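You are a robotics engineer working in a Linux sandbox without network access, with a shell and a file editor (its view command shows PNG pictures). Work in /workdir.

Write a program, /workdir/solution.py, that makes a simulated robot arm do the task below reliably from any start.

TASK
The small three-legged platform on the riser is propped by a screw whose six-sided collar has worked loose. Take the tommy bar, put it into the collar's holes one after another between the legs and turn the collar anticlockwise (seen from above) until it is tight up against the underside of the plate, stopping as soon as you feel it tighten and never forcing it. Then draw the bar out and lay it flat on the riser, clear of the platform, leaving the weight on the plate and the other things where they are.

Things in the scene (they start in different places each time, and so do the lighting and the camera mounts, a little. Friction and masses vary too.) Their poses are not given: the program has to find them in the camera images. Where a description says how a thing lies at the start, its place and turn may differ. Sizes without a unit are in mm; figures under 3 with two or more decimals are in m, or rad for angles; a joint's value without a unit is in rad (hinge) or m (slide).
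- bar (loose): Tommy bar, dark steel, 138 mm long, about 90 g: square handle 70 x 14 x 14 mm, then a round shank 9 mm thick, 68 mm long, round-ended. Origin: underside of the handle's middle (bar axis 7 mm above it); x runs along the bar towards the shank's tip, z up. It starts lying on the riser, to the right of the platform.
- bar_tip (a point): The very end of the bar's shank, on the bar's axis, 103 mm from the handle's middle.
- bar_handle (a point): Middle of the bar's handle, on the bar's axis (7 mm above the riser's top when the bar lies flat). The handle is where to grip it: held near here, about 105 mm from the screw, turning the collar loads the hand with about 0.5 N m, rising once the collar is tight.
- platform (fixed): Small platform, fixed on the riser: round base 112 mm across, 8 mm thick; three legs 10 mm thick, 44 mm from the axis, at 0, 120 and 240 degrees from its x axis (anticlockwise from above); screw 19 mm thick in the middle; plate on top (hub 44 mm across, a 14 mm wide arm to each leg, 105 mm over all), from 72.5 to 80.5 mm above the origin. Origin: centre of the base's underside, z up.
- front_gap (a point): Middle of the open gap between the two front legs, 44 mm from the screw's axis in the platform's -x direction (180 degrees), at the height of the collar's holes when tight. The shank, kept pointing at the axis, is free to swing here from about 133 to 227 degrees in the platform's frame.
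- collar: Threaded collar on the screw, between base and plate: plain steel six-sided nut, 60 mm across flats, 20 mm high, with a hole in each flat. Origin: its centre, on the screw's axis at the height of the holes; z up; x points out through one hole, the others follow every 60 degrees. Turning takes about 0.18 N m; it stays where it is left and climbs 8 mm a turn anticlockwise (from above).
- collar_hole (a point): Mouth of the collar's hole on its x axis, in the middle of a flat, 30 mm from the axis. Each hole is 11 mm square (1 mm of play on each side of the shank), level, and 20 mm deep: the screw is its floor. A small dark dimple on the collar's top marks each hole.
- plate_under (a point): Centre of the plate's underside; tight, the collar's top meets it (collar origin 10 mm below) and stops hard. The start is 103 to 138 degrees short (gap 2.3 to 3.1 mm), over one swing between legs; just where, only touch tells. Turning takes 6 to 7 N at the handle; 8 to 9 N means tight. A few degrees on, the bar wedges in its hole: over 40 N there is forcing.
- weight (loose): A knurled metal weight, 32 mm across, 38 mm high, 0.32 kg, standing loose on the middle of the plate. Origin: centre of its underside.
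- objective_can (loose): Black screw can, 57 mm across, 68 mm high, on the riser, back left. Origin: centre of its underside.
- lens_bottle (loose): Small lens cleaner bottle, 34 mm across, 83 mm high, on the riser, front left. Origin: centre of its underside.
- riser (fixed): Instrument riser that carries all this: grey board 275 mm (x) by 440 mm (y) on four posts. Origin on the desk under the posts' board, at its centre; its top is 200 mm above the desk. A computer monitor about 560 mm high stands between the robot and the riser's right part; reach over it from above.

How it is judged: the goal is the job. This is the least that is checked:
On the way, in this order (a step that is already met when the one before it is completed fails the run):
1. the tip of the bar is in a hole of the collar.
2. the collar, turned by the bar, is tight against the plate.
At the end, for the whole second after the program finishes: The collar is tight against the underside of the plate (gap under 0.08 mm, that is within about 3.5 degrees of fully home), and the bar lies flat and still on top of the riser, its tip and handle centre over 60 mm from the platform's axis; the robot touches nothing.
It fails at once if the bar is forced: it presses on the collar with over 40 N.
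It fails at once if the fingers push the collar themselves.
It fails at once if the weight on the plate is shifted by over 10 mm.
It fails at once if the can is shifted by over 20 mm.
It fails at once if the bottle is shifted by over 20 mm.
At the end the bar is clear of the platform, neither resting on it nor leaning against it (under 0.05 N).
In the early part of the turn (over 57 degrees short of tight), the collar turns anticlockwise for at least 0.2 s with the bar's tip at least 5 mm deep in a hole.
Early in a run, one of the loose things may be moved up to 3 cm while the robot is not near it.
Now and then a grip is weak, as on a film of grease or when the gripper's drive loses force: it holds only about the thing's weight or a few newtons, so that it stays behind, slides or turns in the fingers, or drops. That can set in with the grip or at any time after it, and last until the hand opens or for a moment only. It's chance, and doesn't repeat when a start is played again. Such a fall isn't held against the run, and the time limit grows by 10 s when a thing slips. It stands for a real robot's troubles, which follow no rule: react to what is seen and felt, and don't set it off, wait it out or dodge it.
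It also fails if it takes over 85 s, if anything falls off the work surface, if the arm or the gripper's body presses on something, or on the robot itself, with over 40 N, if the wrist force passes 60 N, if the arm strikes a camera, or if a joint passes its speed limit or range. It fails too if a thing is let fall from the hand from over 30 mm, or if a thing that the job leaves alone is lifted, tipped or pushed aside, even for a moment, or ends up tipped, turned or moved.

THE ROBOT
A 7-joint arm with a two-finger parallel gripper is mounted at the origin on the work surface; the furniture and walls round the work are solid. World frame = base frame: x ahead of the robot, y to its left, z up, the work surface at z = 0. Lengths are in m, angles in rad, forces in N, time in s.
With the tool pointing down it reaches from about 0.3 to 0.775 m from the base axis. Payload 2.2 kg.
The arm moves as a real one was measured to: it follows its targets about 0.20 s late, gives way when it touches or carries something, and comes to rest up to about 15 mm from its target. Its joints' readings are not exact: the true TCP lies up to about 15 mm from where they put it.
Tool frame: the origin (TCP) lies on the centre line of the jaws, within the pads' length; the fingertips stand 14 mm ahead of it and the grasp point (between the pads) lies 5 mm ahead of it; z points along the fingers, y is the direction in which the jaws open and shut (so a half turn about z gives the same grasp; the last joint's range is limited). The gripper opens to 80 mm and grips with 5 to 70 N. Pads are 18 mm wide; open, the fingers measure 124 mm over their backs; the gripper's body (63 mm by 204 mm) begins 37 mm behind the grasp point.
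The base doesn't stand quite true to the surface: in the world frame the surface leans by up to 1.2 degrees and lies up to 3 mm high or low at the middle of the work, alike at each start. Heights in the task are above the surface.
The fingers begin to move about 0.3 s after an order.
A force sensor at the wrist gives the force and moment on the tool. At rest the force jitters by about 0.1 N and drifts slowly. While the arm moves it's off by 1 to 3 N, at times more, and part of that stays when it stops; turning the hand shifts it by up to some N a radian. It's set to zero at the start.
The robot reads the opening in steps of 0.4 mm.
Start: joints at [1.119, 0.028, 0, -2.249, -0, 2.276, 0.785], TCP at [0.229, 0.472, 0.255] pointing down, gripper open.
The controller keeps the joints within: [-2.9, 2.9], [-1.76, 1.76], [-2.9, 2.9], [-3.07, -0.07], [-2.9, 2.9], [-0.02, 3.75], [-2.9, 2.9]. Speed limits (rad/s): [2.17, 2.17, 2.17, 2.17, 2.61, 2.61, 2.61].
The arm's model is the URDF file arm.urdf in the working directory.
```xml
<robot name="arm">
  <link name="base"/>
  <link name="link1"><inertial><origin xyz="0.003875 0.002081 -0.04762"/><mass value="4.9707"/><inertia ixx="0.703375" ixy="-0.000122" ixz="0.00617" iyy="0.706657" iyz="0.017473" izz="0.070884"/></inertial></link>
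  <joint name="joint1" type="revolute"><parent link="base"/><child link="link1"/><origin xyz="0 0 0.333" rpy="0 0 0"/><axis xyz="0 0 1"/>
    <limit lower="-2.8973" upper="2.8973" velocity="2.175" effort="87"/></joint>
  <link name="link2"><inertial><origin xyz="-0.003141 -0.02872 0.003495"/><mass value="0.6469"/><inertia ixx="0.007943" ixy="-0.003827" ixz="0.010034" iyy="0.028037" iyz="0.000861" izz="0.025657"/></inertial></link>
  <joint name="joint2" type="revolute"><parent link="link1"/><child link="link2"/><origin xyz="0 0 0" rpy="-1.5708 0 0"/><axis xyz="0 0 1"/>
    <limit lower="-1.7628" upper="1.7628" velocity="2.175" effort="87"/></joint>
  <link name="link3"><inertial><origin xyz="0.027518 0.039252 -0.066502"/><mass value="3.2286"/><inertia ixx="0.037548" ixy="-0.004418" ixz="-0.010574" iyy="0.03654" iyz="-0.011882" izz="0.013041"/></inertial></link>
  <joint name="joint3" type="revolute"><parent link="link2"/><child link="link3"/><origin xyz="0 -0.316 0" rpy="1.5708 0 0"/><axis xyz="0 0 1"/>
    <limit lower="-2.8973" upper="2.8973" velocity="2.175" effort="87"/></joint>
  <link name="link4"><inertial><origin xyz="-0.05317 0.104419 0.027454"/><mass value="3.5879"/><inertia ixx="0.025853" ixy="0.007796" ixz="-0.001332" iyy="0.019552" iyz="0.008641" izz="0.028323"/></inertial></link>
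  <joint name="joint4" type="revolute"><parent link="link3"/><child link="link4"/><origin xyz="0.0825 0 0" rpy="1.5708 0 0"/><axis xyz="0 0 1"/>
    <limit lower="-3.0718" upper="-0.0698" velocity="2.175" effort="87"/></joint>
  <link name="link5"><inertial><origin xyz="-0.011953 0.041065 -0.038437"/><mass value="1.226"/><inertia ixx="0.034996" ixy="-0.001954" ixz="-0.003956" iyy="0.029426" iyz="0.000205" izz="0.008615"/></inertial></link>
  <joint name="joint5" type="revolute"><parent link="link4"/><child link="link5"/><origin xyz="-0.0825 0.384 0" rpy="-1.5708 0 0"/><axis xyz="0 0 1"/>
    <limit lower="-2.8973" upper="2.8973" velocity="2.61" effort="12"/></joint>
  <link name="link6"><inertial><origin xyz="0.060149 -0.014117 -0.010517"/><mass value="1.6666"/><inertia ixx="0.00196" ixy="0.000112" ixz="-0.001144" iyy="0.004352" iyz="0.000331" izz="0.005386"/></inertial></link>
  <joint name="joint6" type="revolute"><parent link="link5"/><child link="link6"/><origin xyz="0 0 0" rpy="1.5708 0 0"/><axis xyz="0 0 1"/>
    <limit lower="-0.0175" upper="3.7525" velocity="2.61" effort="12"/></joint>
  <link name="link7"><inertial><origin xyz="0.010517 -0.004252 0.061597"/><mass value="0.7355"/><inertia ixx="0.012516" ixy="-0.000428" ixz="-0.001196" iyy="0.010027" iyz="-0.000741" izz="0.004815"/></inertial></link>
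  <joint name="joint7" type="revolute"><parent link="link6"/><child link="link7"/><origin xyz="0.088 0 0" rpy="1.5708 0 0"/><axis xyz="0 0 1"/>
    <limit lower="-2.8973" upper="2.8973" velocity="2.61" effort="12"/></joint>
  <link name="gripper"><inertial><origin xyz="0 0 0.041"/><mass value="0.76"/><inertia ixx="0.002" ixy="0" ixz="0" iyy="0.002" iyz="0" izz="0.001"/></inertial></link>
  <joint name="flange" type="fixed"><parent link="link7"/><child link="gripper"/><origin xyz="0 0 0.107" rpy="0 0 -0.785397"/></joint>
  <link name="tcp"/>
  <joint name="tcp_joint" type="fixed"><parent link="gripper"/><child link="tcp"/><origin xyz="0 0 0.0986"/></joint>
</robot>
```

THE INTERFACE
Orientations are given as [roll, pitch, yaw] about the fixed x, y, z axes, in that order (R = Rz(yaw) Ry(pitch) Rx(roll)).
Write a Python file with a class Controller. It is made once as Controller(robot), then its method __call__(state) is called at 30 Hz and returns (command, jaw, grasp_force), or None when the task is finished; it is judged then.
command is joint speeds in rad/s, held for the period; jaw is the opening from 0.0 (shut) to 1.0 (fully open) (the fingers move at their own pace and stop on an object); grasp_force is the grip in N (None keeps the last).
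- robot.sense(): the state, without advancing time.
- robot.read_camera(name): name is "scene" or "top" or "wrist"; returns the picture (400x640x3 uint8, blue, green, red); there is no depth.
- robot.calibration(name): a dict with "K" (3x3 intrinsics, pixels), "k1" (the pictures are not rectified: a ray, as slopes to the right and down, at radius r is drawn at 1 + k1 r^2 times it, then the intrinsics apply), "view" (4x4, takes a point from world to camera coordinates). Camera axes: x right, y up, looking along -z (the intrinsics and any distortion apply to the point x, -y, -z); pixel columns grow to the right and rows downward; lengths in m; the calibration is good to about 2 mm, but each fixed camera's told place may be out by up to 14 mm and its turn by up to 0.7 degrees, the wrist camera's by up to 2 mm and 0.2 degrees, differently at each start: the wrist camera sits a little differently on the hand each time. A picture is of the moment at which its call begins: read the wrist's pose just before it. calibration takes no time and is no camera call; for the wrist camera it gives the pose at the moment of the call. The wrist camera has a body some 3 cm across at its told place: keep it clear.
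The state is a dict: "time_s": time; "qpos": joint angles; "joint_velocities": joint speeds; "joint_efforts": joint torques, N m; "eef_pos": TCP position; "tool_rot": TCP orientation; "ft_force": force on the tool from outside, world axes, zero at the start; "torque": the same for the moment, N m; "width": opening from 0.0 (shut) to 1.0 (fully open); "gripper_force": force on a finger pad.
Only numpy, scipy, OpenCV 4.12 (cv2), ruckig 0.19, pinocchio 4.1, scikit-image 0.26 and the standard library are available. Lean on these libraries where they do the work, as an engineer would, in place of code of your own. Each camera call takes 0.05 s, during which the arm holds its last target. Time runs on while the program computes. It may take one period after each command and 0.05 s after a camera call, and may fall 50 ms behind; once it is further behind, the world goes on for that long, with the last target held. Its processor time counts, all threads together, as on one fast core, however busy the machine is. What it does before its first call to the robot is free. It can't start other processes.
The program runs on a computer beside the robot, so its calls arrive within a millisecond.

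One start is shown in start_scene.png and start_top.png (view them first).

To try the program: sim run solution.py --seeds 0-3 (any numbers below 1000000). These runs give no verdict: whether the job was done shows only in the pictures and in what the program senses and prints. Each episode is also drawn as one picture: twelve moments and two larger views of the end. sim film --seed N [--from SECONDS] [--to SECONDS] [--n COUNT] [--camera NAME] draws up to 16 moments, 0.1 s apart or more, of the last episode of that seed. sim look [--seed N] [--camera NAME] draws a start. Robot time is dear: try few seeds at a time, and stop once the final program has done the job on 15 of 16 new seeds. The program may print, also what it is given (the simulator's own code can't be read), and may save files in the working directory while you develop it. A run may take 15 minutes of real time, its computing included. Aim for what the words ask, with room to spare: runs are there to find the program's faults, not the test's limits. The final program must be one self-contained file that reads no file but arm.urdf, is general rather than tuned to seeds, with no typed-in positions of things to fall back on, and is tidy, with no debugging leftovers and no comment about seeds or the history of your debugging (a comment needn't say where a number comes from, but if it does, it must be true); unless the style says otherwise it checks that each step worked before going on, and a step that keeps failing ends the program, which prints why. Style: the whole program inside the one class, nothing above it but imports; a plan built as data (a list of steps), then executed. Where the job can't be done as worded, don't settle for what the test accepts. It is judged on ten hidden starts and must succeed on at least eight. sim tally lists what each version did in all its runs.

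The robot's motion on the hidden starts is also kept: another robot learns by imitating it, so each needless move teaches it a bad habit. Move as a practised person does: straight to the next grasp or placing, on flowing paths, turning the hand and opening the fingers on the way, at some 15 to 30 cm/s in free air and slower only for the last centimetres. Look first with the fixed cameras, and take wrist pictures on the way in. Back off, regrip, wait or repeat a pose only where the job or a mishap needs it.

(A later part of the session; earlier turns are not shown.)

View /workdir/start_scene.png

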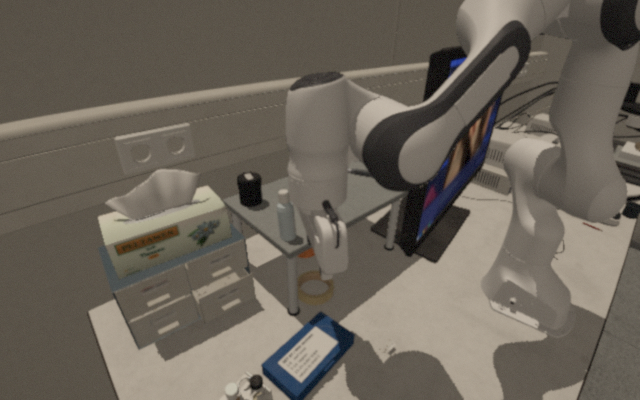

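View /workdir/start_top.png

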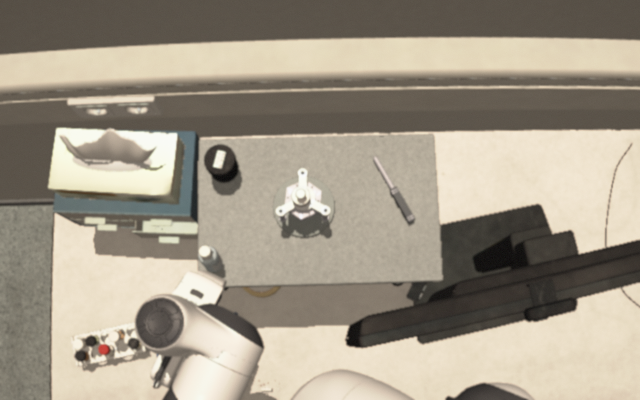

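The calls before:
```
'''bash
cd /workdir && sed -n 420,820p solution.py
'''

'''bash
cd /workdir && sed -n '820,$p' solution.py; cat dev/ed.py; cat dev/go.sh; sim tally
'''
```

```text
        """Ends the strokes under way with a short, smooth stop."""
        here, soon = self._course(), self._course(0.01)
        changes = {name: (soon[name] - here[name]) / 0.01 * 0.4 / 1.875 for name in here}
        self.goal = {name: here[name] + changes[name] / 2 for name in here}
        self.strokes = [(name, change, self.now - 0.2, 0.4) for name, change in changes.items()]

    @staticmethod
    def _held(hold):
        """The frame of the bar's tip (x along the bar, z up) in the TCP's frame."""
        return pin.SE3(pin.rpy.rpyToMatrix(np.pi, hold[3], hold[4]), np.array(hold[:3]))

    def _hold_at(self, ahead):
        return np.array([self.HANDLE_TO_TIP - ahead, 0, self.GRIP_DEPTH, 0, 0])

    def _tilt(self, lean, heading):
        """The roll that a lean gives at this heading, and the dip of the tip that goes with the steepest leans."""
        u = np.clip((heading - self.lean_from) / np.radians(45), 0, 1)
        return u * u * (3 - 2 * u) * np.array([lean, 0.45 * max(lean - np.radians(35), 0)])

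    def _pose(self, c):
        """The TCP's pose for the coordinates c. The bar dips about the middle of the hole."""
        roll, dip = self._tilt(c["lean"], c["heading"])
        turn = pin.rpy.rpyToMatrix(-roll - c["roll"], dip - c["pitch"], c["heading"])
        tip = c["aim"] - turn[:, 0] * c["back"] - [0, 0, dip * (self.MOUTH_RADIUS + self.TIP_IN) / 2]
        return pin.SE3(turn, tip) * self._held(c["hold"]).inverse()

    def _solve(self, pose, q, shoulder, rounds=3):
        """Joint angles near q that put the TCP at pose, with the first two joints as near to shoulder as may be."""
        freedom = np.array([1, 1 / 3, 1e3, 1e3, 1e3, 1e3, 1e3])
        for _ in range(rounds):
            jacobian = pin.computeFrameJacobian(self.model, self.data, q, self.tcp, pin.LOCAL_WORLD_ALIGNED)
            at = pin.updateFramePlacement(self.model, self.data, self.tcp)
            error = np.r_[pose.translation - at.translation, pin.log3(pose.rotation @ at.rotation.T)]
            pull = np.r_[0.5 * (shoulder - q[:2]), np.zeros(5)]
            loose = jacobian * freedom
            q = q + pull + loose.T @ np.linalg.solve(loose @ jacobian.T + 1e-6 * np.eye(6), error - jacobian @ pull)
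        return q

    def _tick(self, lead=0.0, push=None):
        """One control period. The arm is a spring with dry friction, so its target is set off by what these take.

        push is a force for the bar to exert and the point where it does.
        """
        course = self._course()
        to_world = self._level(course["arm"]).inverse()
        offsets, out = course["arm"][self.OFFSETS], course["elbow"]
        shoulder = self.shoulder_start + (self.SHOULDER_OUT - self.shoulder_start) * [out, out ** 2.5]
        last_time, last = self.history[-1]
        q = self._solve(to_world * self._pose(course), last + offsets, shoulder) - offsets
        q = np.clip(q, self.model.lowerPositionLimit + 0.06, self.model.upperPositionLimit - 0.06)
        period = max(self.now - last_time, self.DT)
        speed = (q - last) / period
        acceleration = np.clip(2 * (speed - self.speed) / (period + self.period), -6, 6)
        self.speed, self.period = speed, period
        self.history.append((self.now, q))
        times, past = map(np.array, zip(*self.history))
        error = np.array([np.interp(self.now - self.LAG, times, joint) for joint in past.T]) - self.state["qpos"]

        jacobian = pin.computeFrameJacobian(self.model, self.data, q, self.flange, pin.LOCAL_WORLD_ALIGNED)
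        flange = pin.updateFramePlacement(self.model, self.data, self.flange).translation
        stiffness = np.diag(self.JOINT_STIFFNESS) + jacobian.T * self.FLANGE_STIFFNESS @ jacobian
        damping = np.diag(self.JOINT_DAMPING) + jacobian.T * self.FLANGE_DAMPING @ jacobian
        inertia = pin.crba(self.model, self.data, q) + 0.05 * np.eye(7)
        self.sliding = np.clip(self.sliding + (speed + 3 * error * (not self.touching)) * self.DT / 0.0007, -1, 1)
        if not self.touching:
            self.trim = np.clip(self.trim + 2 * self.DT * np.clip(stiffness @ error, -0.6, 0.6), -1.5, 1.5)
        torque = 0.85 * self.JOINT_FRICTION * self.sliding + self.trim + damping @ speed + inertia @ acceleration
        if push is not None:
            force, point = push
            torque += jacobian.T @ np.r_[force, np.cross(to_world.act(point) - flange, force)]
        target = q + (lead - self.DT) * speed + 0.5 * error + np.linalg.solve(stiffness, torque)
        target = np.clip(target, self.model.lowerPositionLimit + 0.02, self.model.upperPositionLimit - 0.02)
        command = np.clip((target - self.target) / self.DT, -2.0, 2.0)
        self.target = self.target + command * self.DT
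        yield command, self.opening / 0.08, self.grip_force
        self._feel(patience=0.25 if push is None else 0.0)

    def _feel(self, patience):
        """Smooths the wrist's load, less the moment of the hand's own weight, and watches the grip.

        A grip that fails for less than patience is left to the next picture; under load the bar twists at once.
        """
        own = np.cross(pin.rpy.rpyToMatrix(self.state["tool_rot"]) @ self.HAND_MOMENT, [0, 0, -1])
        self.load += 0.35 * (np.r_[self.state["ft_force"], self.state["torque"] - own] - self.load)
        watched = self.holding and not self.slipping
        if not watched or self.state["gripper_force"] > 0.5 * self.GRIP_FORCE:
            self.firm_at = self.now
        if self.holding and self.width < self.EMPTY:
            self.holding = False
            raise self.Slip("the bar has left the fingers")
        if watched and abs(self.width - self.grip_width) > 0.0014:
            raise self.Slip("the fingers have lost their hold on the handle")
        if self.now > self.firm_at + patience:
            raise self.Slip("the grip has gone weak")

    def _until(self, time):
        while self.now < time:
            yield from self._tick()

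    def _tip(self):
        """The measured frame of the bar's tip."""
        return self._hand(self.state["qpos"], self.cal) * self._held(self.goal["hold"])

    # ------------------------------------------------------------------ clearance

    def _balls(self):
        """The things on the riser as balls (x, y, z, radius): the platform's, and the can's and bottle's."""
        heads = self._leg_heads(self.cal)
        platform = [[*(head - [0, 0, drop]), 0.0085] for head in heads for drop in (0.006, 0.022, 0.038, 0.06)]
        platform += [[*(0.7 * head + 0.3 * heads.mean(axis=0) - [0, 0, 0.006]), 0.009] for head in heads]
        platform += [[*(self.axis + [0, 0, z]), r] for z, r in ((0.06, 0.035), (0.105, 0.019))]
        shapes = {"can": ((0.025, 0.03), (0.052, 0.031)), "bottle": ((0.02, 0.018), (0.047, 0.018), (0.073, 0.013))}
        loose = [[*(self.axis + [*place, z]), r] for name, place in self.loose.items() for z, r in shapes[name]]
        return np.array(platform), np.reshape(loose, (-1, 4))

    @staticmethod
    def _hand_room(pose, opening, balls):
        """The least gap between the balls and the gripper's body, its fingers and the wrist camera."""
        middles = np.array([[0, 0, -0.077], [0, 0, -0.009], [0.076, -0.009, -0.078]])
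        halves = np.array([[0.0315, 0.102, 0.045], [0.011, opening / 2 + 0.022, 0.023], [0.016, 0.016, 0.016]])
        inside = np.abs(((balls[:, :3] - pose.translation) @ pose.rotation)[:, None] - middles) - halves
        gaps = np.linalg.norm(np.maximum(inside, 0), axis=2) + np.minimum(inside.max(axis=2), 0)
        return (gaps - balls[:, 3:]).min(initial=1.0)

    def _monitor_room(self, pose):
        """The least gap between the arm and the monitor when the TCP is at pose."""
        self.posture = self._solve(pose, self.posture, self.SHOULDER_OUT, rounds=4)
        pin.forwardKinematics(self.model, self.data, self.posture)
        end, way = self.monitor
        points = np.array([self.data.oMi[j].act(np.array(at, float))[:2] for j, at, _ in self.ARM_BALLS])
        along, across = np.array([way, [-way[1], way[0]]]) @ (points - self.axis[:2] - end).T
        beyond = np.array([-along, np.abs(across) - self.MONITOR_HALF])
        gaps = np.linalg.norm(np.maximum(beyond, 0), axis=0) + np.minimum(beyond.max(axis=0), 0)
        return (gaps - [radius for _, _, radius in self.ARM_BALLS]).min()

    def _over(self, point, heading, hold):
        """Coordinates that put the upright hand's grip on the bar at point."""
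        return dict(aim=point, heading=heading, back=-hold[0], hold=hold, lean=0.0, roll=0.0, pitch=0.0)

    def _bar_room(self, middle, heading):
        """The gap between the rim of the platform's base and a lying bar, placed from the platform's axis."""
        points = middle + np.outer(np.linspace(-0.035, self.HANDLE_TO_TIP, 15), self._ahead(heading))
        return np.linalg.norm(points[:, :2], axis=1).min() - self.BASE_RADIUS - self.BAR_HALF

    def _choose_place(self, bar, hold=None):
        """Where to take the bar that lies at the pose bar or, if it is held with hold, where to lay it near there.

        The hand is set back, aside or askew only as far as it, the arm and the bar need the room; on taking, the
        closing fingers slide the bar to it. Returns the coordinates and the opening.
        """
        (middle, heading), taking = bar, hold is None
        bar_room = min(self._bar_room(*bar), 0.002) if taking else 0.014
        balls, best = np.vstack(self._balls()), (np.inf, None)
        options = itertools.product((0, 0.008, 0.016, 0.026), (0, -0.008, 0.008, -0.015, 0.015, -0.021),
                                    np.radians([0, 8, -8, 16]))
        for effort, behind, aside, askew in sorted((1.6 * b + abs(s) + 0.07 * abs(a), b, s, a) for b, s, a in options):
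            if effort > best[0]:
                break
            if taking:
                hold = self._hold_at(self.GRIP_AHEAD - behind)
            ahead = self.HANDLE_TO_TIP - hold[0]
            point = middle + pin.rpy.rpyToMatrix(0, 0, heading) @ [ahead if taking else ahead - behind, aside, 0]
            place = self._over(self.axis + point, heading + askew, hold)
            opening = min(0.04 + 2 * abs(aside) + 0.02 * abs(askew), 0.08) if taking else 0.034
            pose = self._pose(place)
            room = self._hand_room(pose, opening, balls)
            gap = self._bar_room(point - ahead * self._ahead(heading + askew), heading + askew)
            cost = effort + 20 * max(0.007 - room, 0) + 8 * max(bar_room - gap, 0)
            if cost < best[0]:
                cost += 3 * max(0.012 - self._monitor_room(pose), 0)
            if cost < best[0]:
                best = cost, (place, opening, room)
        place, opening, room = best[1]
        if room < -0.002 or self._monitor_room(self._pose(place)) < -0.015:
            raise self.Impasse("there is no room for the hand at the bar's place")
        return place, opening

    def _at_hole(self, heading, back, height=None):
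        height = self._hole_height() if height is None else height
        return dict(aim=self.axis + [0, 0, height], heading=heading, back=back, lean=self.lean, roll=0.0, pitch=0.0)

    def _latest(self):
        """The coordinates that follow from the calibration: the arm's errors and the bar's place in the hand."""
        held = pin.exp6(self.cal[self.MOUNT]) * self.wrist_mount * self.tip_in_camera
        return dict(arm=self.cal[:9], hold=np.r_[held.translation, -np.arcsin(held.rotation[2, 0]), 0])

    def _swing_room(self, heading, balls):
        """The least gap to the monitor and the balls, before the hole with this heading and when pushing it round."""
        poses = [self._pose({**self.goal, **self._at_hole(heading + lead, back)})
                 for lead, back in ((0, self.TIP_OUT), (self.HOLE_LAG, self.TIP_IN))]
        bar = self._raised(self.axis, self.HOLE_HEIGHT) - np.outer(np.linspace(0.08, 0.175, 6), self._ahead(heading))
        gaps = np.linalg.norm(bar[:, None] - balls[:, :3], axis=2) - balls[:, 3] - 0.01
        return min(gaps.min(initial=1.0), *map(self._monitor_room, poses),
                   *(self._hand_room(pose, 2 * self.BAR_HALF, balls) for pose in poses))

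    def _choose_swing(self):
        """The hand's lean and the range of the hole's headings that keep clear of the monitor, can and bottle."""
        headings = self.cal[self.YAW] + np.linspace(self.SWING[0], self.SWING[1] - self.HOLE_LAG, 11)
        fine = np.linspace(headings[0], headings[-1], 41)
        first, last = np.triu_indices(len(fine), np.searchsorted(fine - fine[0], self.HOLE_STEP + np.radians(1)))
        balls, choices = self._balls()[1], []
        leans = [(0, 0), *itertools.product((15, 26, 35, 44), (-25, -10)), (15, 3), (26, 3)]
        for self.lean, self.lean_from in np.radians(leans):
            rooms = np.interp(fine, headings, [self._swing_room(heading, balls) for heading in headings])
            room = np.array([rooms[i:j + 1].min() for i, j in zip(first, last)])
            merit = 2 * np.minimum(room, 0.012) + 0.01 * (fine[last] - fine[first]) - 0.01 * self.lean ** 2
            best = merit.argmax()
            choices.append((merit[best], self.lean, self.lean_from, fine[first[best]], fine[last[best]]))
        _, self.lean, self.lean_from, self.first_heading, self.last_heading = max(choices)

    def _transfer(self, delay, **goal):
        """A stroke at carrying height, bowed away from the monitor if need be; returns the time at which it ends."""
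        start, end = dict(self.goal), {**self.goal, **goal}
        span = np.linalg.norm(self._pose(end).translation - self._pose(start).translation)
        duration = max(0.7 + span / 0.27, 0.5 + abs(end["heading"] - start["heading"]) / 1.1)
        enough = min(0.014, self._monitor_room(self._pose(end)), self._monitor_room(self._pose(start))) - 0.001
        for bow in np.outer((0, 0.012, 0.024, 0.036, 0.048), [1, 0, 0]):
            rooms = []
            for u in np.linspace(0.3, 0.7, 7):
                c = {name: start[name] + self._smooth(u) * (end[name] - start[name]) for name in start}
                c["aim"] = c["aim"] + self._smooth(1 - abs(2 * u - 1)) * bow
                rooms.append(self._monitor_room(self._pose(c)))
            if min(rooms) > enough:
                break
        self._move(duration / 2, delay, aim=start["aim"] + bow)
        self._move(duration / 2, delay + duration / 2, aim=start["aim"])
        return self._move(duration, delay, **goal)

    def _raised(self, point, height=None):
        return np.r_[point[:2], self.axis[2] + (self.CARRY_HEIGHT if height is None else height)]

    # ------------------------------------------------------------------ steps

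    def _survey(self):
        """Finds the things with the top camera."""
        view = self._picture("top", self._told_pose("top"))
        found = self._find_legs(view, self._under_camera(view, self.RISER_TOP + self.PLATE_TOP), (0.3, 0.45), 0.001)
        if found is None:
            raise self.Impasse("the platform is not to be seen")
        self.top_axis = np.r_[found[0][:2], self.RISER_TOP]
        self.cal = self.prior = np.r_[self.ARM_ERRORS, np.zeros(6), self.top_axis, found[1], 0.004]
        bar = self._find_bar(view, self.axis + [0, -0.17, self.BAR_HALF], 0.14)
        if bar is None:
            raise self.Impasse("the bar is not to be seen")
        self.bar = bar[0] - self.axis, bar[1]
        end, way = self._find_monitor(view)
        self.monitor = end - self.axis[:2], way
        self._see_loose_things(view)
        self._take_over_arm()
        yield from self._tick()

    def _take_over_arm(self):
        """Starts the coordinates and the servo from where the arm stands."""
        self.state = self.robot.sense()
        q, hold = self.state["qpos"], self._hold_at(self.GRIP_AHEAD)
        told = pin.SE3(pin.rpy.rpyToMatrix(self.state["tool_rot"]), self.state["eef_pos"])
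        self.wrist_mount = (self._told_pose("wrist") * told).inverse()
        self.goal = self._over(told.act(np.array([0, 0, hold[2]])), self.state["tool_rot"][2], hold)
        self.goal.update(elbow=0.0, arm=np.zeros(9))
        self.shoulder_start, self.target = q[:2], q
        self.history, self.period = deque([(self.now - self.DT, q)], 8), self.DT

    def _see_loose_things(self, view):
        """Where the can and the bottle stand, from the platform's axis."""
        axis = self.top_axis[:2]
        can = self._find_can(view, axis + self.loose.get("can", [-0.02, 0.13]), 0.04 if "can" in self.loose else 0.13)
        if can is not None:
            self.loose["can"] = can - axis
        others = [axis + 0.7 * (head - self.axis)[:2] for head in self._leg_heads(self.cal)]
        others += [axis + self.loose["can"]] if "can" in self.loose else []
        near, half = (self.loose["bottle"], 0.055) if "bottle" in self.loose else ([-0.09, 0.13], 0.1)
        bottle = self._find_bottle(view, axis + near, half, others)
        if bottle is not None:
            self.loose["bottle"] = bottle - axis

    def _set_out(self):
        """Rises and crosses over the platform to the bar, while the elbow swings out round the monitor's end."""
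        grasp, self.opening = self._choose_place(self.bar)
        for third in range(3):
            self._move(1.2, 0.6 * third, elbow=(third + 1) / 3)
        self._move(1.0, aim=self._raised(self.goal["aim"], self.CARRY_HEIGHT + 0.02), arm=self.cal[:9])
        via = np.clip(grasp["aim"][0], self.axis[0] - 0.06, self.axis[0] - 0.02), self.axis[1]
        self._move(2.8, 0.5, aim=np.r_[via, self.goal["aim"][2]], heading=grasp["heading"])
        self.arrival = self._move(1.9, 2.1, aim=np.r_[grasp["aim"][:2], self.goal["aim"][2]])
        while self.now < self.arrival - 0.85:
            if np.linalg.norm(self.state["eef_pos"][:2] - via) < 0.09:
                yield from self._watch_platform()
            yield from self._until(self.now + 0.17)
        if len(self.sightings) < 2 or self._holes() is None:
            raise self.Mishap("the wrist camera has not made out the platform and the collar")

    def _tip_frame(self, middle, heading):
        return pin.SE3(pin.rpy.rpyToMatrix(0, 0, heading), middle + self.HANDLE_TO_TIP * self._ahead(heading))

    def _bar_by_stripes(self, view, middle, heading):
        """The pose of a bar that lies flat close to this one, or None.

        It follows from the stripes on the handle, whose spacing also tells their distance from the camera.
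        """
        camera = view.from_work.inverse().translation
        for reach in (0.012, 0.004):
            frame = self._tip_frame(middle, heading)
            shifts = [self._find_stripes(view, frame, end, reach, 0.8 * reach) for end in (1, -1)]
            if any(shift is None for shift in shifts):
                return None
            front, rear = (middle + frame.rotation @ (shift + [end * self.HANDLE_TO_STRIPES, 0, self.BAR_HALF])
                           for shift, end in zip(shifts, (1, -1)))
            scale = 2 * self.HANDLE_TO_STRIPES / max(np.linalg.norm(front - rear), 0.01)
            ray = (front + rear) / 2 - camera
            excess = camera[2] + scale * ray[2] - self.axis[2] - 2 * self.BAR_HALF
            if abs(excess) > 0.012:
                return None
            top = self.axis[2] + 2 * self.BAR_HALF + np.clip(excess / 2, -0.0007, 0.002)
            middle = camera + ray * (top - camera[2]) / ray[2] - [0, 0, self.BAR_HALF]
            heading = np.angle((front - rear) @ [1, 1j, 0])
        return middle - self.axis, heading

    def _see_bar(self, view, reach=0.045, turn=30):
        """Looks for the lying bar within reach and turn degrees of its last pose; tells whether it is found."""
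        centre = self._raised(self.axis + self.bar[0], self.BAR_HALF)
        for heading in self.bar[1] + np.radians(sorted(range(-turn, turn + 1, 10), key=abs)):
            frame = self._tip_frame(centre, heading)
            shift = self._find_stripes(view, frame, 0, reach, reach)
            if shift is None:
                continue
            for end in (1, -1):
                middle = centre + frame.rotation @ (shift - [end * self.HANDLE_TO_STRIPES, 0, 0])
                pose = self._bar_by_stripes(view, middle, heading)
                if pose is not None:
                    self.bar = pose
                    return True
        return False

    def _reach(self):
        """Comes down astride the handle, looking at it on the way."""
        yield from self._until(self.arrival - 0.7)
        self._see_bar((yield from self._look()))
        grasp, self.opening = self._choose_place(self.bar)
        rest = 0.6 + np.linalg.norm((grasp["aim"] - self.goal["aim"])[:2]) / 0.1
        self._move(rest, **{**grasp, "aim": np.r_[grasp["aim"][:2], self.goal["aim"][2]]}, arm=self.cal[:9])
        end = self._move(1.5, max(rest - 0.8, 0), aim=grasp["aim"])
        yield from self._until(end - 0.85)
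        if not self._see_bar((yield from self._look())):
            self._brake()
            yield from self._until(self.now + 0.4)
            if not self._see_bar((yield from self._look())):
                raise self.Mishap("the bar is not where it was seen")
        grasp, self.opening = self._choose_place(self.bar)
        if np.linalg.norm(grasp["aim"] - self.goal["aim"]) > 0.01:
            self._brake()
            self._move(0.7, **{**grasp, "aim": np.r_[grasp["aim"][:2], self.goal["aim"][2]]})
            end = self._move(1.0, 0.4, aim=grasp["aim"])
        self._move(0.6, **grasp)
        yield from self._until(end - 0.25)
        self.opening = 0.0
        if self.home is None:
            self.home = self.bar
            yield from self._until(end + 0.1)
            self._see_loose_things(self._picture("top", self._told_pose("top")))
            yield from self._tick()
            self._choose_swing()

    def _grip(self):
        """Grips the handle and measures where it has come to lie in the hand."""
        self.opening, self.grip_force, ordered = 0.0, self.GRIP_FORCE, self.now
        while self.state["gripper_force"] < 0.8 * self.GRIP_FORCE or self.width > 0.017:
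            if self.width < self.EMPTY:
                raise self.Mishap("the fingers have closed on nothing")
            if self.now > ordered + 1.3:
                raise self.Slip("the fingers do not grip the handle firmly")
            yield from self._tick()
        yield from self._tick()
        if self.state["gripper_force"] < 0.995 * self.GRIP_FORCE:
            # Friction bears a part of the grip: the bar is caught a little askew, and settles if the grip is eased.
            for self.grip_force in (self.LIGHT_GRIP, self.GRIP_FORCE):
                yield from self._until(self.now + 0.15)
        view = yield from self._look()
        meant, tip = self._pose(self.goal) * self._held(self.goal["hold"]), self._tip()
        askew = np.cross(meant.rotation[:, 0], tip.rotation[:, 0])[2]
        frame = pin.SE3(pin.rpy.rpyToMatrix(0, 0, askew) @ meant.rotation, meant.translation)
        shift = self._find_stripes(view, frame, 1, 0.02, 0.004)
        if shift is None or self.width < self.EMPTY:
            raise self.Mishap("the handle is not between the fingers")
        self.tip_in_camera = view.from_work * frame * pin.SE3(np.eye(3), shift)
        self.grip_width, self.holding, self.slipping = self.width, True, False

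    def _shift_in_hand(self, view):
        """How far the bar seems to have moved since it was gripped, or None if it is not to be seen."""
        return self._find_stripes(view._replace(from_work=pin.SE3.Identity()), self.tip_in_camera, 1, 0.03, 0.002)

    def _check_hold(self):
        """Looks at the platform and at the bar in the hand; a doubtful picture is taken again."""
        for _ in range(2):
            shift = self._shift_in_hand((yield from self._watch_platform()))
            if shift is not None and abs(shift[0]) < 0.00055:
                self.tip_in_camera = self.tip_in_camera * pin.SE3(np.eye(3), shift * [0, 0.3, 0])
                return
        raise self.Slip("the bar has moved in the fingers")

    def _next_hole(self, slack=np.radians(3)):
        """The heading of the hole that leaves the longest swing; it may lie outside the chosen range by slack."""
```

```text
        """The heading of the hole that leaves the longest swing; it may lie outside the chosen range by slack."""
        first = self.first_heading - slack
        return first + (self._holes() - first) % self.HOLE_STEP

    def _aim_anew(self, height=None):
        """Steers the tip to the hole as it is known now, or to a better one; returns the time at which that is done."""
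        heading = self.goal["heading"] + self._wrap(self._holes() - self.goal["heading"], self.HOLE_STEP)
        if not self.first_heading - np.radians(3) < heading < self.last_heading + np.radians(1):
            heading = self._next_hole()
        duration = 0.55 + abs(heading - self.goal["heading"])
        return self._move(duration, **self._at_hole(heading, self.TIP_OUT, height), **self._latest())

    def _carry(self):
        """Lifts the bar and brings its tip before a hole."""
        heading = self._next_hole(np.radians(1.5))
        self._move(1.0, aim=self._raised(self.goal["aim"]))
        end = self._transfer(0.45, **self._at_hole(heading, 0.02, self.CARRY_HEIGHT), **self._latest())
        for time in (self.now + 0.4, end - 0.55):
            yield from self._until(time)
            yield from self._check_hold()
        self._aim_anew(self.CARRY_HEIGHT)
        end = self._move(1.25, aim=self.axis + [0, 0, self._hole_height()])
        yield from self._until(end - 0.75)
        yield from self._check_hold()
        yield from self._until(max(self._aim_anew(), end) - 0.15)

    def _felt(self, turn):
        """The force and the moment on the bar since the last zeroing, in the axes of turn."""
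        return (self.load - self.zero).reshape(2, 3) @ turn

    def _depth(self):
        """How far the tip is past the hole's mouth."""
        tip = self._tip()
        return self.MOUTH_RADIUS - (self.axis - tip.translation)[:2] @ tip.rotation[:2, 0]

    def _insert(self):
        """Slides the tip in, yielding to the hole's edges."""
        self.hole = self.goal["heading"]
        turn = pin.rpy.rpyToMatrix(0, 0, self.hole)
        end = self._move(1.1, back=self.TIP_IN)
        yield from self._until(self.now + 0.3)
        self.zero, self.touching = self.load.copy(), True
        while self.now < end or (self._depth() < 0.014 and self.now < end + 0.5):
            yield from self._tick()
            force = self._felt(turn)[0]
            give = (force - np.clip(force, -1.2, 1.2)) * [0, 1, 1]
            self.goal["aim"] = self.goal["aim"] + turn @ give * 0.003 * self.DT
            if force[0] < -10:
                break
        yield from self._check_hold()
        if self._depth() < 0.012:
            raise self.Mishap("the bar has not gone into the hole")
        self.misses = 0

    def _mouth(self):
        """The point of the bar that is in the hole's mouth, and the heading from there to the axis."""
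        tip = self._tip()
        mouth = tip.translation - tip.rotation[:, 0] * self._depth()
        return mouth, np.angle((self.axis - mouth) @ [1, 1j, 0])

    def _turn(self):
        """Pushes the collar round with a metered force until the swing ends or the collar stops.

        The bar is to bear on the hole's mouth only. A moment about the mouth means that the tip bears too,
        which multiplies the forces in the hole, so the hand is turned until that moment is gone.
        """
        began, finish = self.now, self.last_heading + self.HOLE_LAG
        height = self.goal["aim"][2] - self.axis[2] - self._hole_height()
        aside = (self.goal["aim"] - self.axis) * [1, 1, 0]
        pace = deque([self.goal["heading"]] * 5, 5)
        track = deque(maxlen=8)
        force = rate = lag = ease = 0.0
        while True:
            mouth, bearing = self._mouth()
            self._note_hole(max(bearing - self.HOLE_LAG, self.hole))
            track.append(bearing)
            moving = (track[-1] - track[0]) / (len(track) * self.DT)
            hand = self._hand(self.state["qpos"], self.cal)
            felt, moment = self._felt(hand.rotation * [1, -1, -1])
            wedge = felt[1] * hand.actInv(mouth)[0] - moment[2]
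            level = self._felt(pin.rpy.rpyToMatrix(0, 0, bearing))[0]
            effort = level[1]
            if moving > 0.2 and self.now > began + 1:
                self.efforts.append(effort)
            limit = max(np.median(self.efforts[-30:] or [0]) + 2.5, 8.5 if wedge > -0.05 else 12)
            if self.turned < self.LEAST_TURN - np.radians(10):
                limit = 13
            stopped = moving < 0.1 and (effort > limit or wedge > 0.25)
            hindered = force > max(effort + 6, 10)
            if stopped or hindered or bearing > finish - 0.005:
                break

            wanted = np.radians(32 if self.turned < self.LEAST_TURN - 0.25 else 22)
            rate = min(rate + 1.2 * self.DT * (self.now > began + 0.3), wanted, 0.12 + 3 * (finish - bearing))
            if self.now < began + 0.44:
                pace[-1] += 0.3 * max(bearing - pace[-1], 0)
            leash = bearing + rate * self.LAG + 0.04 - pace[-1]
            pace.append(pace[-1] + np.clip(0.3 * leash, 0, rate * self.DT))
            force += self.DT * (14 if self.now < began + 0.44 else 65 * (pace[0] - bearing))
            lag += 0.3 * (pace[0] - bearing - lag)
            ease = np.clip(ease + 1.2 * self.DT * (wedge - np.clip(wedge, -0.04, 0.04)), -0.05, 0.1)
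            height += 0.002 * self.DT * (level[2] - np.clip(level[2], -2, 2))
            aside *= 0.93
            heading = pace[-1] - lag - ease
            aim = aside + self.MOUTH_RADIUS * (self._ahead(heading) - self._ahead(pace[-1]))
            self.goal.update(heading=heading, aim=self.axis + aim + [0, 0, self._hole_height() + height])
            yield from self._tick(push=(force * self._ahead(bearing - np.pi / 2), mouth))

        self._move(0.3, heading=self.hole + 0.02, aim=np.r_[self.axis[:2], self.goal["aim"][2]])
        for share in np.linspace(0.85, 0, 7):
            yield from self._tick(push=(share * force * self._ahead(bearing - np.pi / 2), mouth))
        yield from self._check_hold()
        if stopped and self.turned < self.LEAST_TURN - np.radians(10):
            raise self.Mishap("the collar sticks before it can be tight")
        self.tight = stopped

    def _withdraw(self):
        self._move(0.3, heading=self.hole)
        end = self._move(0.8, back=self.TIP_OUT)
        yield from self._until(end - 0.2)
        yield from self._check_hold()
        self.touching, self.hole = False, None

    def _change_hole(self):
        if self.turned > self.MOST_TURN + np.radians(25):
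            raise self.Impasse("the collar turns on and on without tightening")
        end = self._move(1.25 + 0.45 * self.lean, **self._at_hole(self._next_hole(), self.TIP_OUT), **self._latest())
        yield from self._until(end - 0.45)
        yield from self._check_hold()
        yield from self._until(end - 0.15)

    def _lay_down(self):
        """Lays the bar about where it lay at first, lets go and rises."""
        latest = self._latest()
        place, opening = self._choose_place(self.home, latest["hold"])
        wait = 0.0
        if np.linalg.norm((self._pose(place).translation - self._pose(self.goal).translation)[:2]) > 0.03:
            self._move(0.8, aim=self._raised(self.goal["aim"]))
            wait = self._transfer(0.45, **{**place, **latest, "aim": self._raised(place["aim"])}) - 0.6 - self.now
        end = self._move(1.45, wait, **place)
        yield from self._until(end - 0.7)
        self.zero, self.touching = self.load.copy(), True
        while self.now < end - 0.15 or (self._tip().translation[2] > place["aim"][2] + 0.012 and self.now < end + 0.5):
            if self._felt(np.eye(3))[0, 2] > 3:
                self.slipping, self.grip_force = True, self.LIGHT_GRIP
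            yield from self._tick()
        self.opening, self.holding, self.touching = opening, False, False
        yield from self._until(self.now + 0.5)
        ahead = self.HANDLE_TO_TIP - place["hold"][0]
        self.bar = place["aim"] - ahead * self._ahead(place["heading"]) - self.axis, place["heading"]
        self.arrival = self._move(0.9, aim=self._raised(place["aim"], 0.09)) + 0.7
        yield from self._until(self.arrival - 0.7)

    def _check_end(self):
        if not self.tight:
            raise self.Impasse("the collar has not come tight")
        if not self._see_bar((yield from self._look())) or self._bar_room(*self.bar) < 0.004:
            raise self.Mishap("the bar does not lie flat and clear of the platform")
        print(f"Done: the collar is tight after {np.degrees(self.turned):.0f} degrees and the bar is laid down.")

    # ------------------------------------------------------------------ steps after a mishap

    def _back_off(self):
        """Comes out of the hole, or away from the collar's flat to try a little higher, lower or aside."""
        end = self._move(0.7, back=self.TIP_OUT)
        yield from self._until(end)
        self.touching, self.hole = False, None
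        heading = self._next_hole()
        up, left = ((0.0035, 0), (-0.0035, 0), (0, 0.0035), (0, -0.0035))[self.misses % 4]
        self.misses += 1
        goal = self._at_hole(heading, self.TIP_OUT, self._hole_height() + up)
        goal["aim"] = goal["aim"] + left * self._ahead(heading + np.pi / 2)
        yield from self._until(self._move(0.5 + abs(heading - self.goal["heading"]), **goal, **self._latest()))

    def _hover(self):
        """Looks at the platform with the hand at rest."""
        self._move(1.0, elbow=1.0)
        for place in ([-0.04, -0.03, 0], [-0.03, 0.01, 0]):
            yield from self._until(self._move(1.2, aim=self._raised(self.axis + place, self.CARRY_HEIGHT + 0.02)) + 0.2)
            yield from self._watch_platform()
        if len(self.sightings) < 2 or self._holes() is None:
            raise self.Mishap("the wrist camera has not made out the platform and the collar")

    def _let_go(self):
        self.opening, self.holding, ordered = max(self.opening, 0.032), False, self.now
        while self.width < 0.02 and self.now < ordered + 1:
            yield from self._tick()

    def _slid(self):
        """How far the bar is seen to have slid forward in the fingers."""
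        shift = self._shift_in_hand((yield from self._watch_platform(np.radians(20))))
        return 0.0 if shift is None else shift[0]

    def _hanging(self, depth, pitch, askew=0.0, rolled=0.0):
        """The coordinates of a bar that rests on the lower edge of the hole's mouth."""
        mouth = self.axis + [0, 0, self._hole_height() - self.HOLE_PLAY] - self.MOUTH_RADIUS * self._ahead(self.hole)
        aim = mouth + self.MOUTH_RADIUS * pin.rpy.rpyToMatrix(0, -pitch, self.hole + askew)[:, 0]
        roll = self._tilt(self.lean, self.hole)[0] + rolled
        return dict(aim=aim, heading=self.hole + askew, back=self.MOUTH_RADIUS - depth, lean=0.0, roll=roll, pitch=pitch)

    def _hang_up(self):
        """Pushes the slipping bar home and lowers its handle, held lightly, until the hole bears it."""
        slid = yield from self._slid()
        home = self.HOLE_DEPTH + 0.003 - slid
        if self._depth() + slid > 0.004:
            self.grip_force = self.LIGHT_GRIP
            yield from self._until(self._move(0.7, **self._hanging(home, 0.0)))
            slid = yield from self._slid()
        if self._depth() + slid < 0.01:
            self.grip_force = self.GRIP_FORCE
            yield from self._until(self._move(0.7, back=self.TIP_OUT + max(slid, 0)) - 0.2)
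            self.touching, self.hole = False, None
            raise self.Slip("the bar is loose in the fingers, outside the hole")
        yield from self._until(self._move(0.7, **self._hanging(home, self.SAG)) - 0.2)

    def _fit_hanging(self, view, rolled):
        """The depth, pitch and skew of a bar that hangs in the hole, rolled by this much, or None if none does."""
        stripes = np.array([[end * self.HANDLE_TO_STRIPES - self.HANDLE_TO_TIP, 0, self.BAR_HALF] for end in (1, -1)])

        def frame(x):
            return self._pose({**self.goal, **self._hanging(*x, rolled)}) * self._held(self.goal["hold"])

        def pixels(x, shifts=0.0):
            return self._project(view._replace(from_work=view.from_work * frame(x)), stripes + shifts).ravel()

        x = np.array([self.HOLE_DEPTH, self.SAG, 0])
        for reach in (0.02, 0.004):
            shifts = [self._find_stripes(view, frame(x), end, reach, 0.6 * reach) for end in (1, -1)]
            if any(shift is None for shift in shifts):
                return None
            seen = pixels(x, np.array(shifts))
            fit = least_squares(lambda x: pixels(x) - seen, x, x_scale=[0.001, 0.02, 0.02], max_nfev=6)
            x = fit.x
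        return x if np.abs(fit.fun).max() < 3 and 0.01 < x[0] < 0.025 and -0.1 < x[1] < 0.45 else None

    def _see_hanging(self, view):
        """The depth, pitch, skew and roll of the hanging bar: the middle of the longest run of rolls that fit."""
        fits = [(*x, rolled) for rolled in np.radians(range(-45, 46, 5))
                if (x := self._fit_hanging(view, rolled)) is not None]
        if not fits:
            return None
        runs = np.split(fits, 1 + np.nonzero(np.diff(fits, axis=0)[:, 3] > np.radians(12))[0])
        return np.median(max(runs, key=len), axis=0)

    def _reach_hanging(self):
        """Looks at the bar that hangs in the hole and sets the open hand astride its handle."""
        self.touching = False
        end = self._move(0.6, **self._hanging(self.HOLE_DEPTH, 0.7 * self.SAG), hold=self._hold_at(0.0))
        yield from self._until(end + 0.1)
        found = self._see_hanging((yield from self._look()))
        if found is None:
            self.hole = None
            raise self.Mishap("the bar does not hang in the hole")
        for share in (1, 0.67, 0.33, 0):
            grasp = dict(self._hanging(*found[:3], share * found[3]), hold=self._hold_at(self.GRIP_AHEAD))
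            if self._monitor_room(self._pose(grasp)) > 0.004:
                break
        yield from self._until(self._move(0.7 + abs(found[3]), **grasp) - 0.1)
        self.zero = self.load - [0, 0, self.BAR_WEIGHT, 0, 0, 0]

    def _level_bar(self):
        self.touching = True
        yield from self._until(self._move(0.9, **self._at_hole(self.hole, self.TIP_IN), **self._latest()))

    def _search(self):
        """Looks for the bar under the hand, and then round its first place."""
        self.opening, self.touching, self.hole = 0.05, False, None
        middle, heading = self.home or self.bar
        hold = self._hold_at(self.GRIP_AHEAD)
        end = self._move(0.9, aim=self._raised(self.goal["aim"]), pitch=0.0, hold=hold)
        for last in (False, True):
            yield from self._until(end + 0.1)
            view = yield from self._look()
            self.bar = self.state["eef_pos"] - self.axis, self.goal["heading"]
            if self._see_bar(view, 0.11, 80):
                return
            yield from self._tick()
            if not last:
                end = self._transfer(0.0, **self._over(self._raised(self.axis + middle), heading, hold))
        raise self.Impasse("the bar is not to be found on the riser")

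    def _approach(self):
        grasp, self.opening = self._choose_place(self.bar)
        self.arrival = self._transfer(0.0, **{**grasp, "aim": self._raised(grasp["aim"])}, arm=self.cal[:9]) + 0.4
        yield from self._tick()

    def _draw_clear(self):
        """Draws a bar that lies at the platform out from under the collar and the plate."""
        self._move(0.4, aim=self.goal["aim"] + [0, 0, 0.008])
        reach = np.linalg.norm((self._tip().translation - self.axis)[:2])
        yield from self._until(self._move(0.7, back=self.goal["back"] + max(self.BASE_RADIUS - reach, 0)) - 0.2)

    # ------------------------------------------------------------------ the plan

    def _plan(self, start, left=()):
        """The steps from the named start to the end of the job; left is what remains of the plan before."""
        swing = [self._insert, self._turn, self._withdraw]
        ending = [self._lay_down, self._check_end]
        rest = [self._change_hole, *swing] * 6 + ending
        job = [self._reach, self._grip, self._carry, *swing, *rest]
        regrip = [self._let_go, self._reach_hanging, self._grip, self._level_bar, *swing[1:], *rest]
        afresh = ending if self.tight else [self._lay_down, *job]
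        return deque({
            "beginning": [self._survey, self._set_out, *job],
            "unseen": [self._hover, self._approach, *job],
            "missed": [self._back_off, *swing, *rest],
            "weak at once": [self._let_go, self._grip, *left],
            "slipped in the hole": [self._hang_up, *regrip],
            "left in the hole": regrip,
            "slipped in the hand": afresh,
            "lost": [self._let_go, self._search],
            "found": [self._check_end] if self.tight else [self._approach, *job],
            "found at the platform": [self._approach, self._reach, self._grip, self._draw_clear, *afresh],
        }[start])

    def _next_start(self, step, mishap):
        """Where to take the job up again after step has failed."""
        slip = isinstance(mishap, self.Slip)
        if step in (self._set_out, self._hover):
            return "unseen"
        if self.hole is not None and not self.holding:
            return "left in the hole"
        if self.hole is not None:
            return "slipped in the hole" if slip else "missed"
        if self.holding:
            return "slipped in the hand"
        return "weak at once" if step == self._grip and slip else "lost"

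    def _execute(self):
        """Runs the plan, passing over the swings that prove needless and planning anew after a mishap."""
        plan, failures = self._plan("beginning"), Counter()
        tightening = (self._carry, self._change_hole, self._insert, self._turn)
        while plan:
            step = plan.popleft()
            if (step in tightening and self.tight) or (step == self._withdraw and self.hole is None):
                continue
            try:
                yield from step()
                if step == self._search:
                    plan = self._plan("found" if self._bar_room(*self.bar) > 0.004 else "found at the platform")
            except self.Mishap as mishap:
                failures[step] += 1
                hopeless = isinstance(mishap, self.Impasse) or failures[step] == self.MOST_FAILURES
                print(f"{step.__name__.strip('_')}: {mishap};", "giving up." if hopeless else "recovering.")
                if hopeless:
                    return
                self._brake()
                self.slipping |= isinstance(mishap, self.Slip)
                plan = self._plan(self._next_start(step, mishap), plan)
class Ed:
    def __init__(s,f='solution.py'): s.f=f;s.s=open(f).read()
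    def rep(s,a,b):
        assert s.s.count(a)==1,(s.s.count(a),a);s.s=s.s.replace(a,b)
    def between(s,a,b,new):
        i=s.s.index(a);j=s.s.index(b,i) if b else len(s.s);s.s=s.s[:i]+new+s.s[j:]
    def save(s): open(s.f,'w').write(s.s)
cd /workdir; cat solution.py dev/wrap.py $2 > dev/trial.py; sim run dev/trial.py --seeds $1
versions 1-3: 3 runs
version 4, dev/trial.py: 4 runs, on seeds 0,2,8,12; peak wrist force 11 N, highest fall 0 mm, largest shift of a thing to be left alone 0 mm
version 5, dev/trial.py: 2 runs, on seeds 11-12; peak wrist force 11 N, highest fall 0 mm, largest shift of a thing to be left alone 0 mm
version 6, dev/trial.py: 1 runs, on seeds 14; peak wrist force 8 N, highest fall 2 mm, largest shift of a thing to be left alone 0 mm
version 7, dev/trial.py: 1 runs, on seeds 14; peak wrist force 11 N, highest fall 0 mm, largest shift of a thing to be left alone 0 mm
version 8, dev/trial.py: 1 runs, on seeds 19; peak wrist force 0 N, highest fall 0 mm, largest shift of a thing to be left alone 0 mm
version 9, dev/trial.py: 1 runs, on seeds 19; peak wrist force 12 N, highest fall 28 mm, largest shift of a thing to be left alone 0 mm
version 10, dev/trial.py: 1 runs, on seeds 19; peak wrist force 8 N, highest fall 22 mm, largest shift of a thing to be left alone 0 mm
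version 11, dev/trial.py: 1 runs, on seeds 19; peak wrist force 10 N, highest fall 28 mm, largest shift of a thing to be left alone 0 mm
version 12, dev/trial.py: 4 runs, on seeds 20,23,35-36; peak wrist force 10 N, highest fall 0 mm, largest shift of a thing to be left alone 0 mm
version 13, dev/trial.py: 3 runs, on seeds 10,29,35; peak wrist force 11 N, highest fall 0 mm, largest shift of a thing to be left alone 0 mm
version 14, dev/trial.py: 1 runs, on seeds 35; peak wrist force 14 N, highest fall 2 mm, largest shift of a thing to be left alone 0 mm
version 15, dev/trial.py: 1 runs, on seeds 2; peak wrist force 10 N, highest fall 0 mm, largest shift of a thing to be left alone 0 mm
The program as it stands hasn't run.
```

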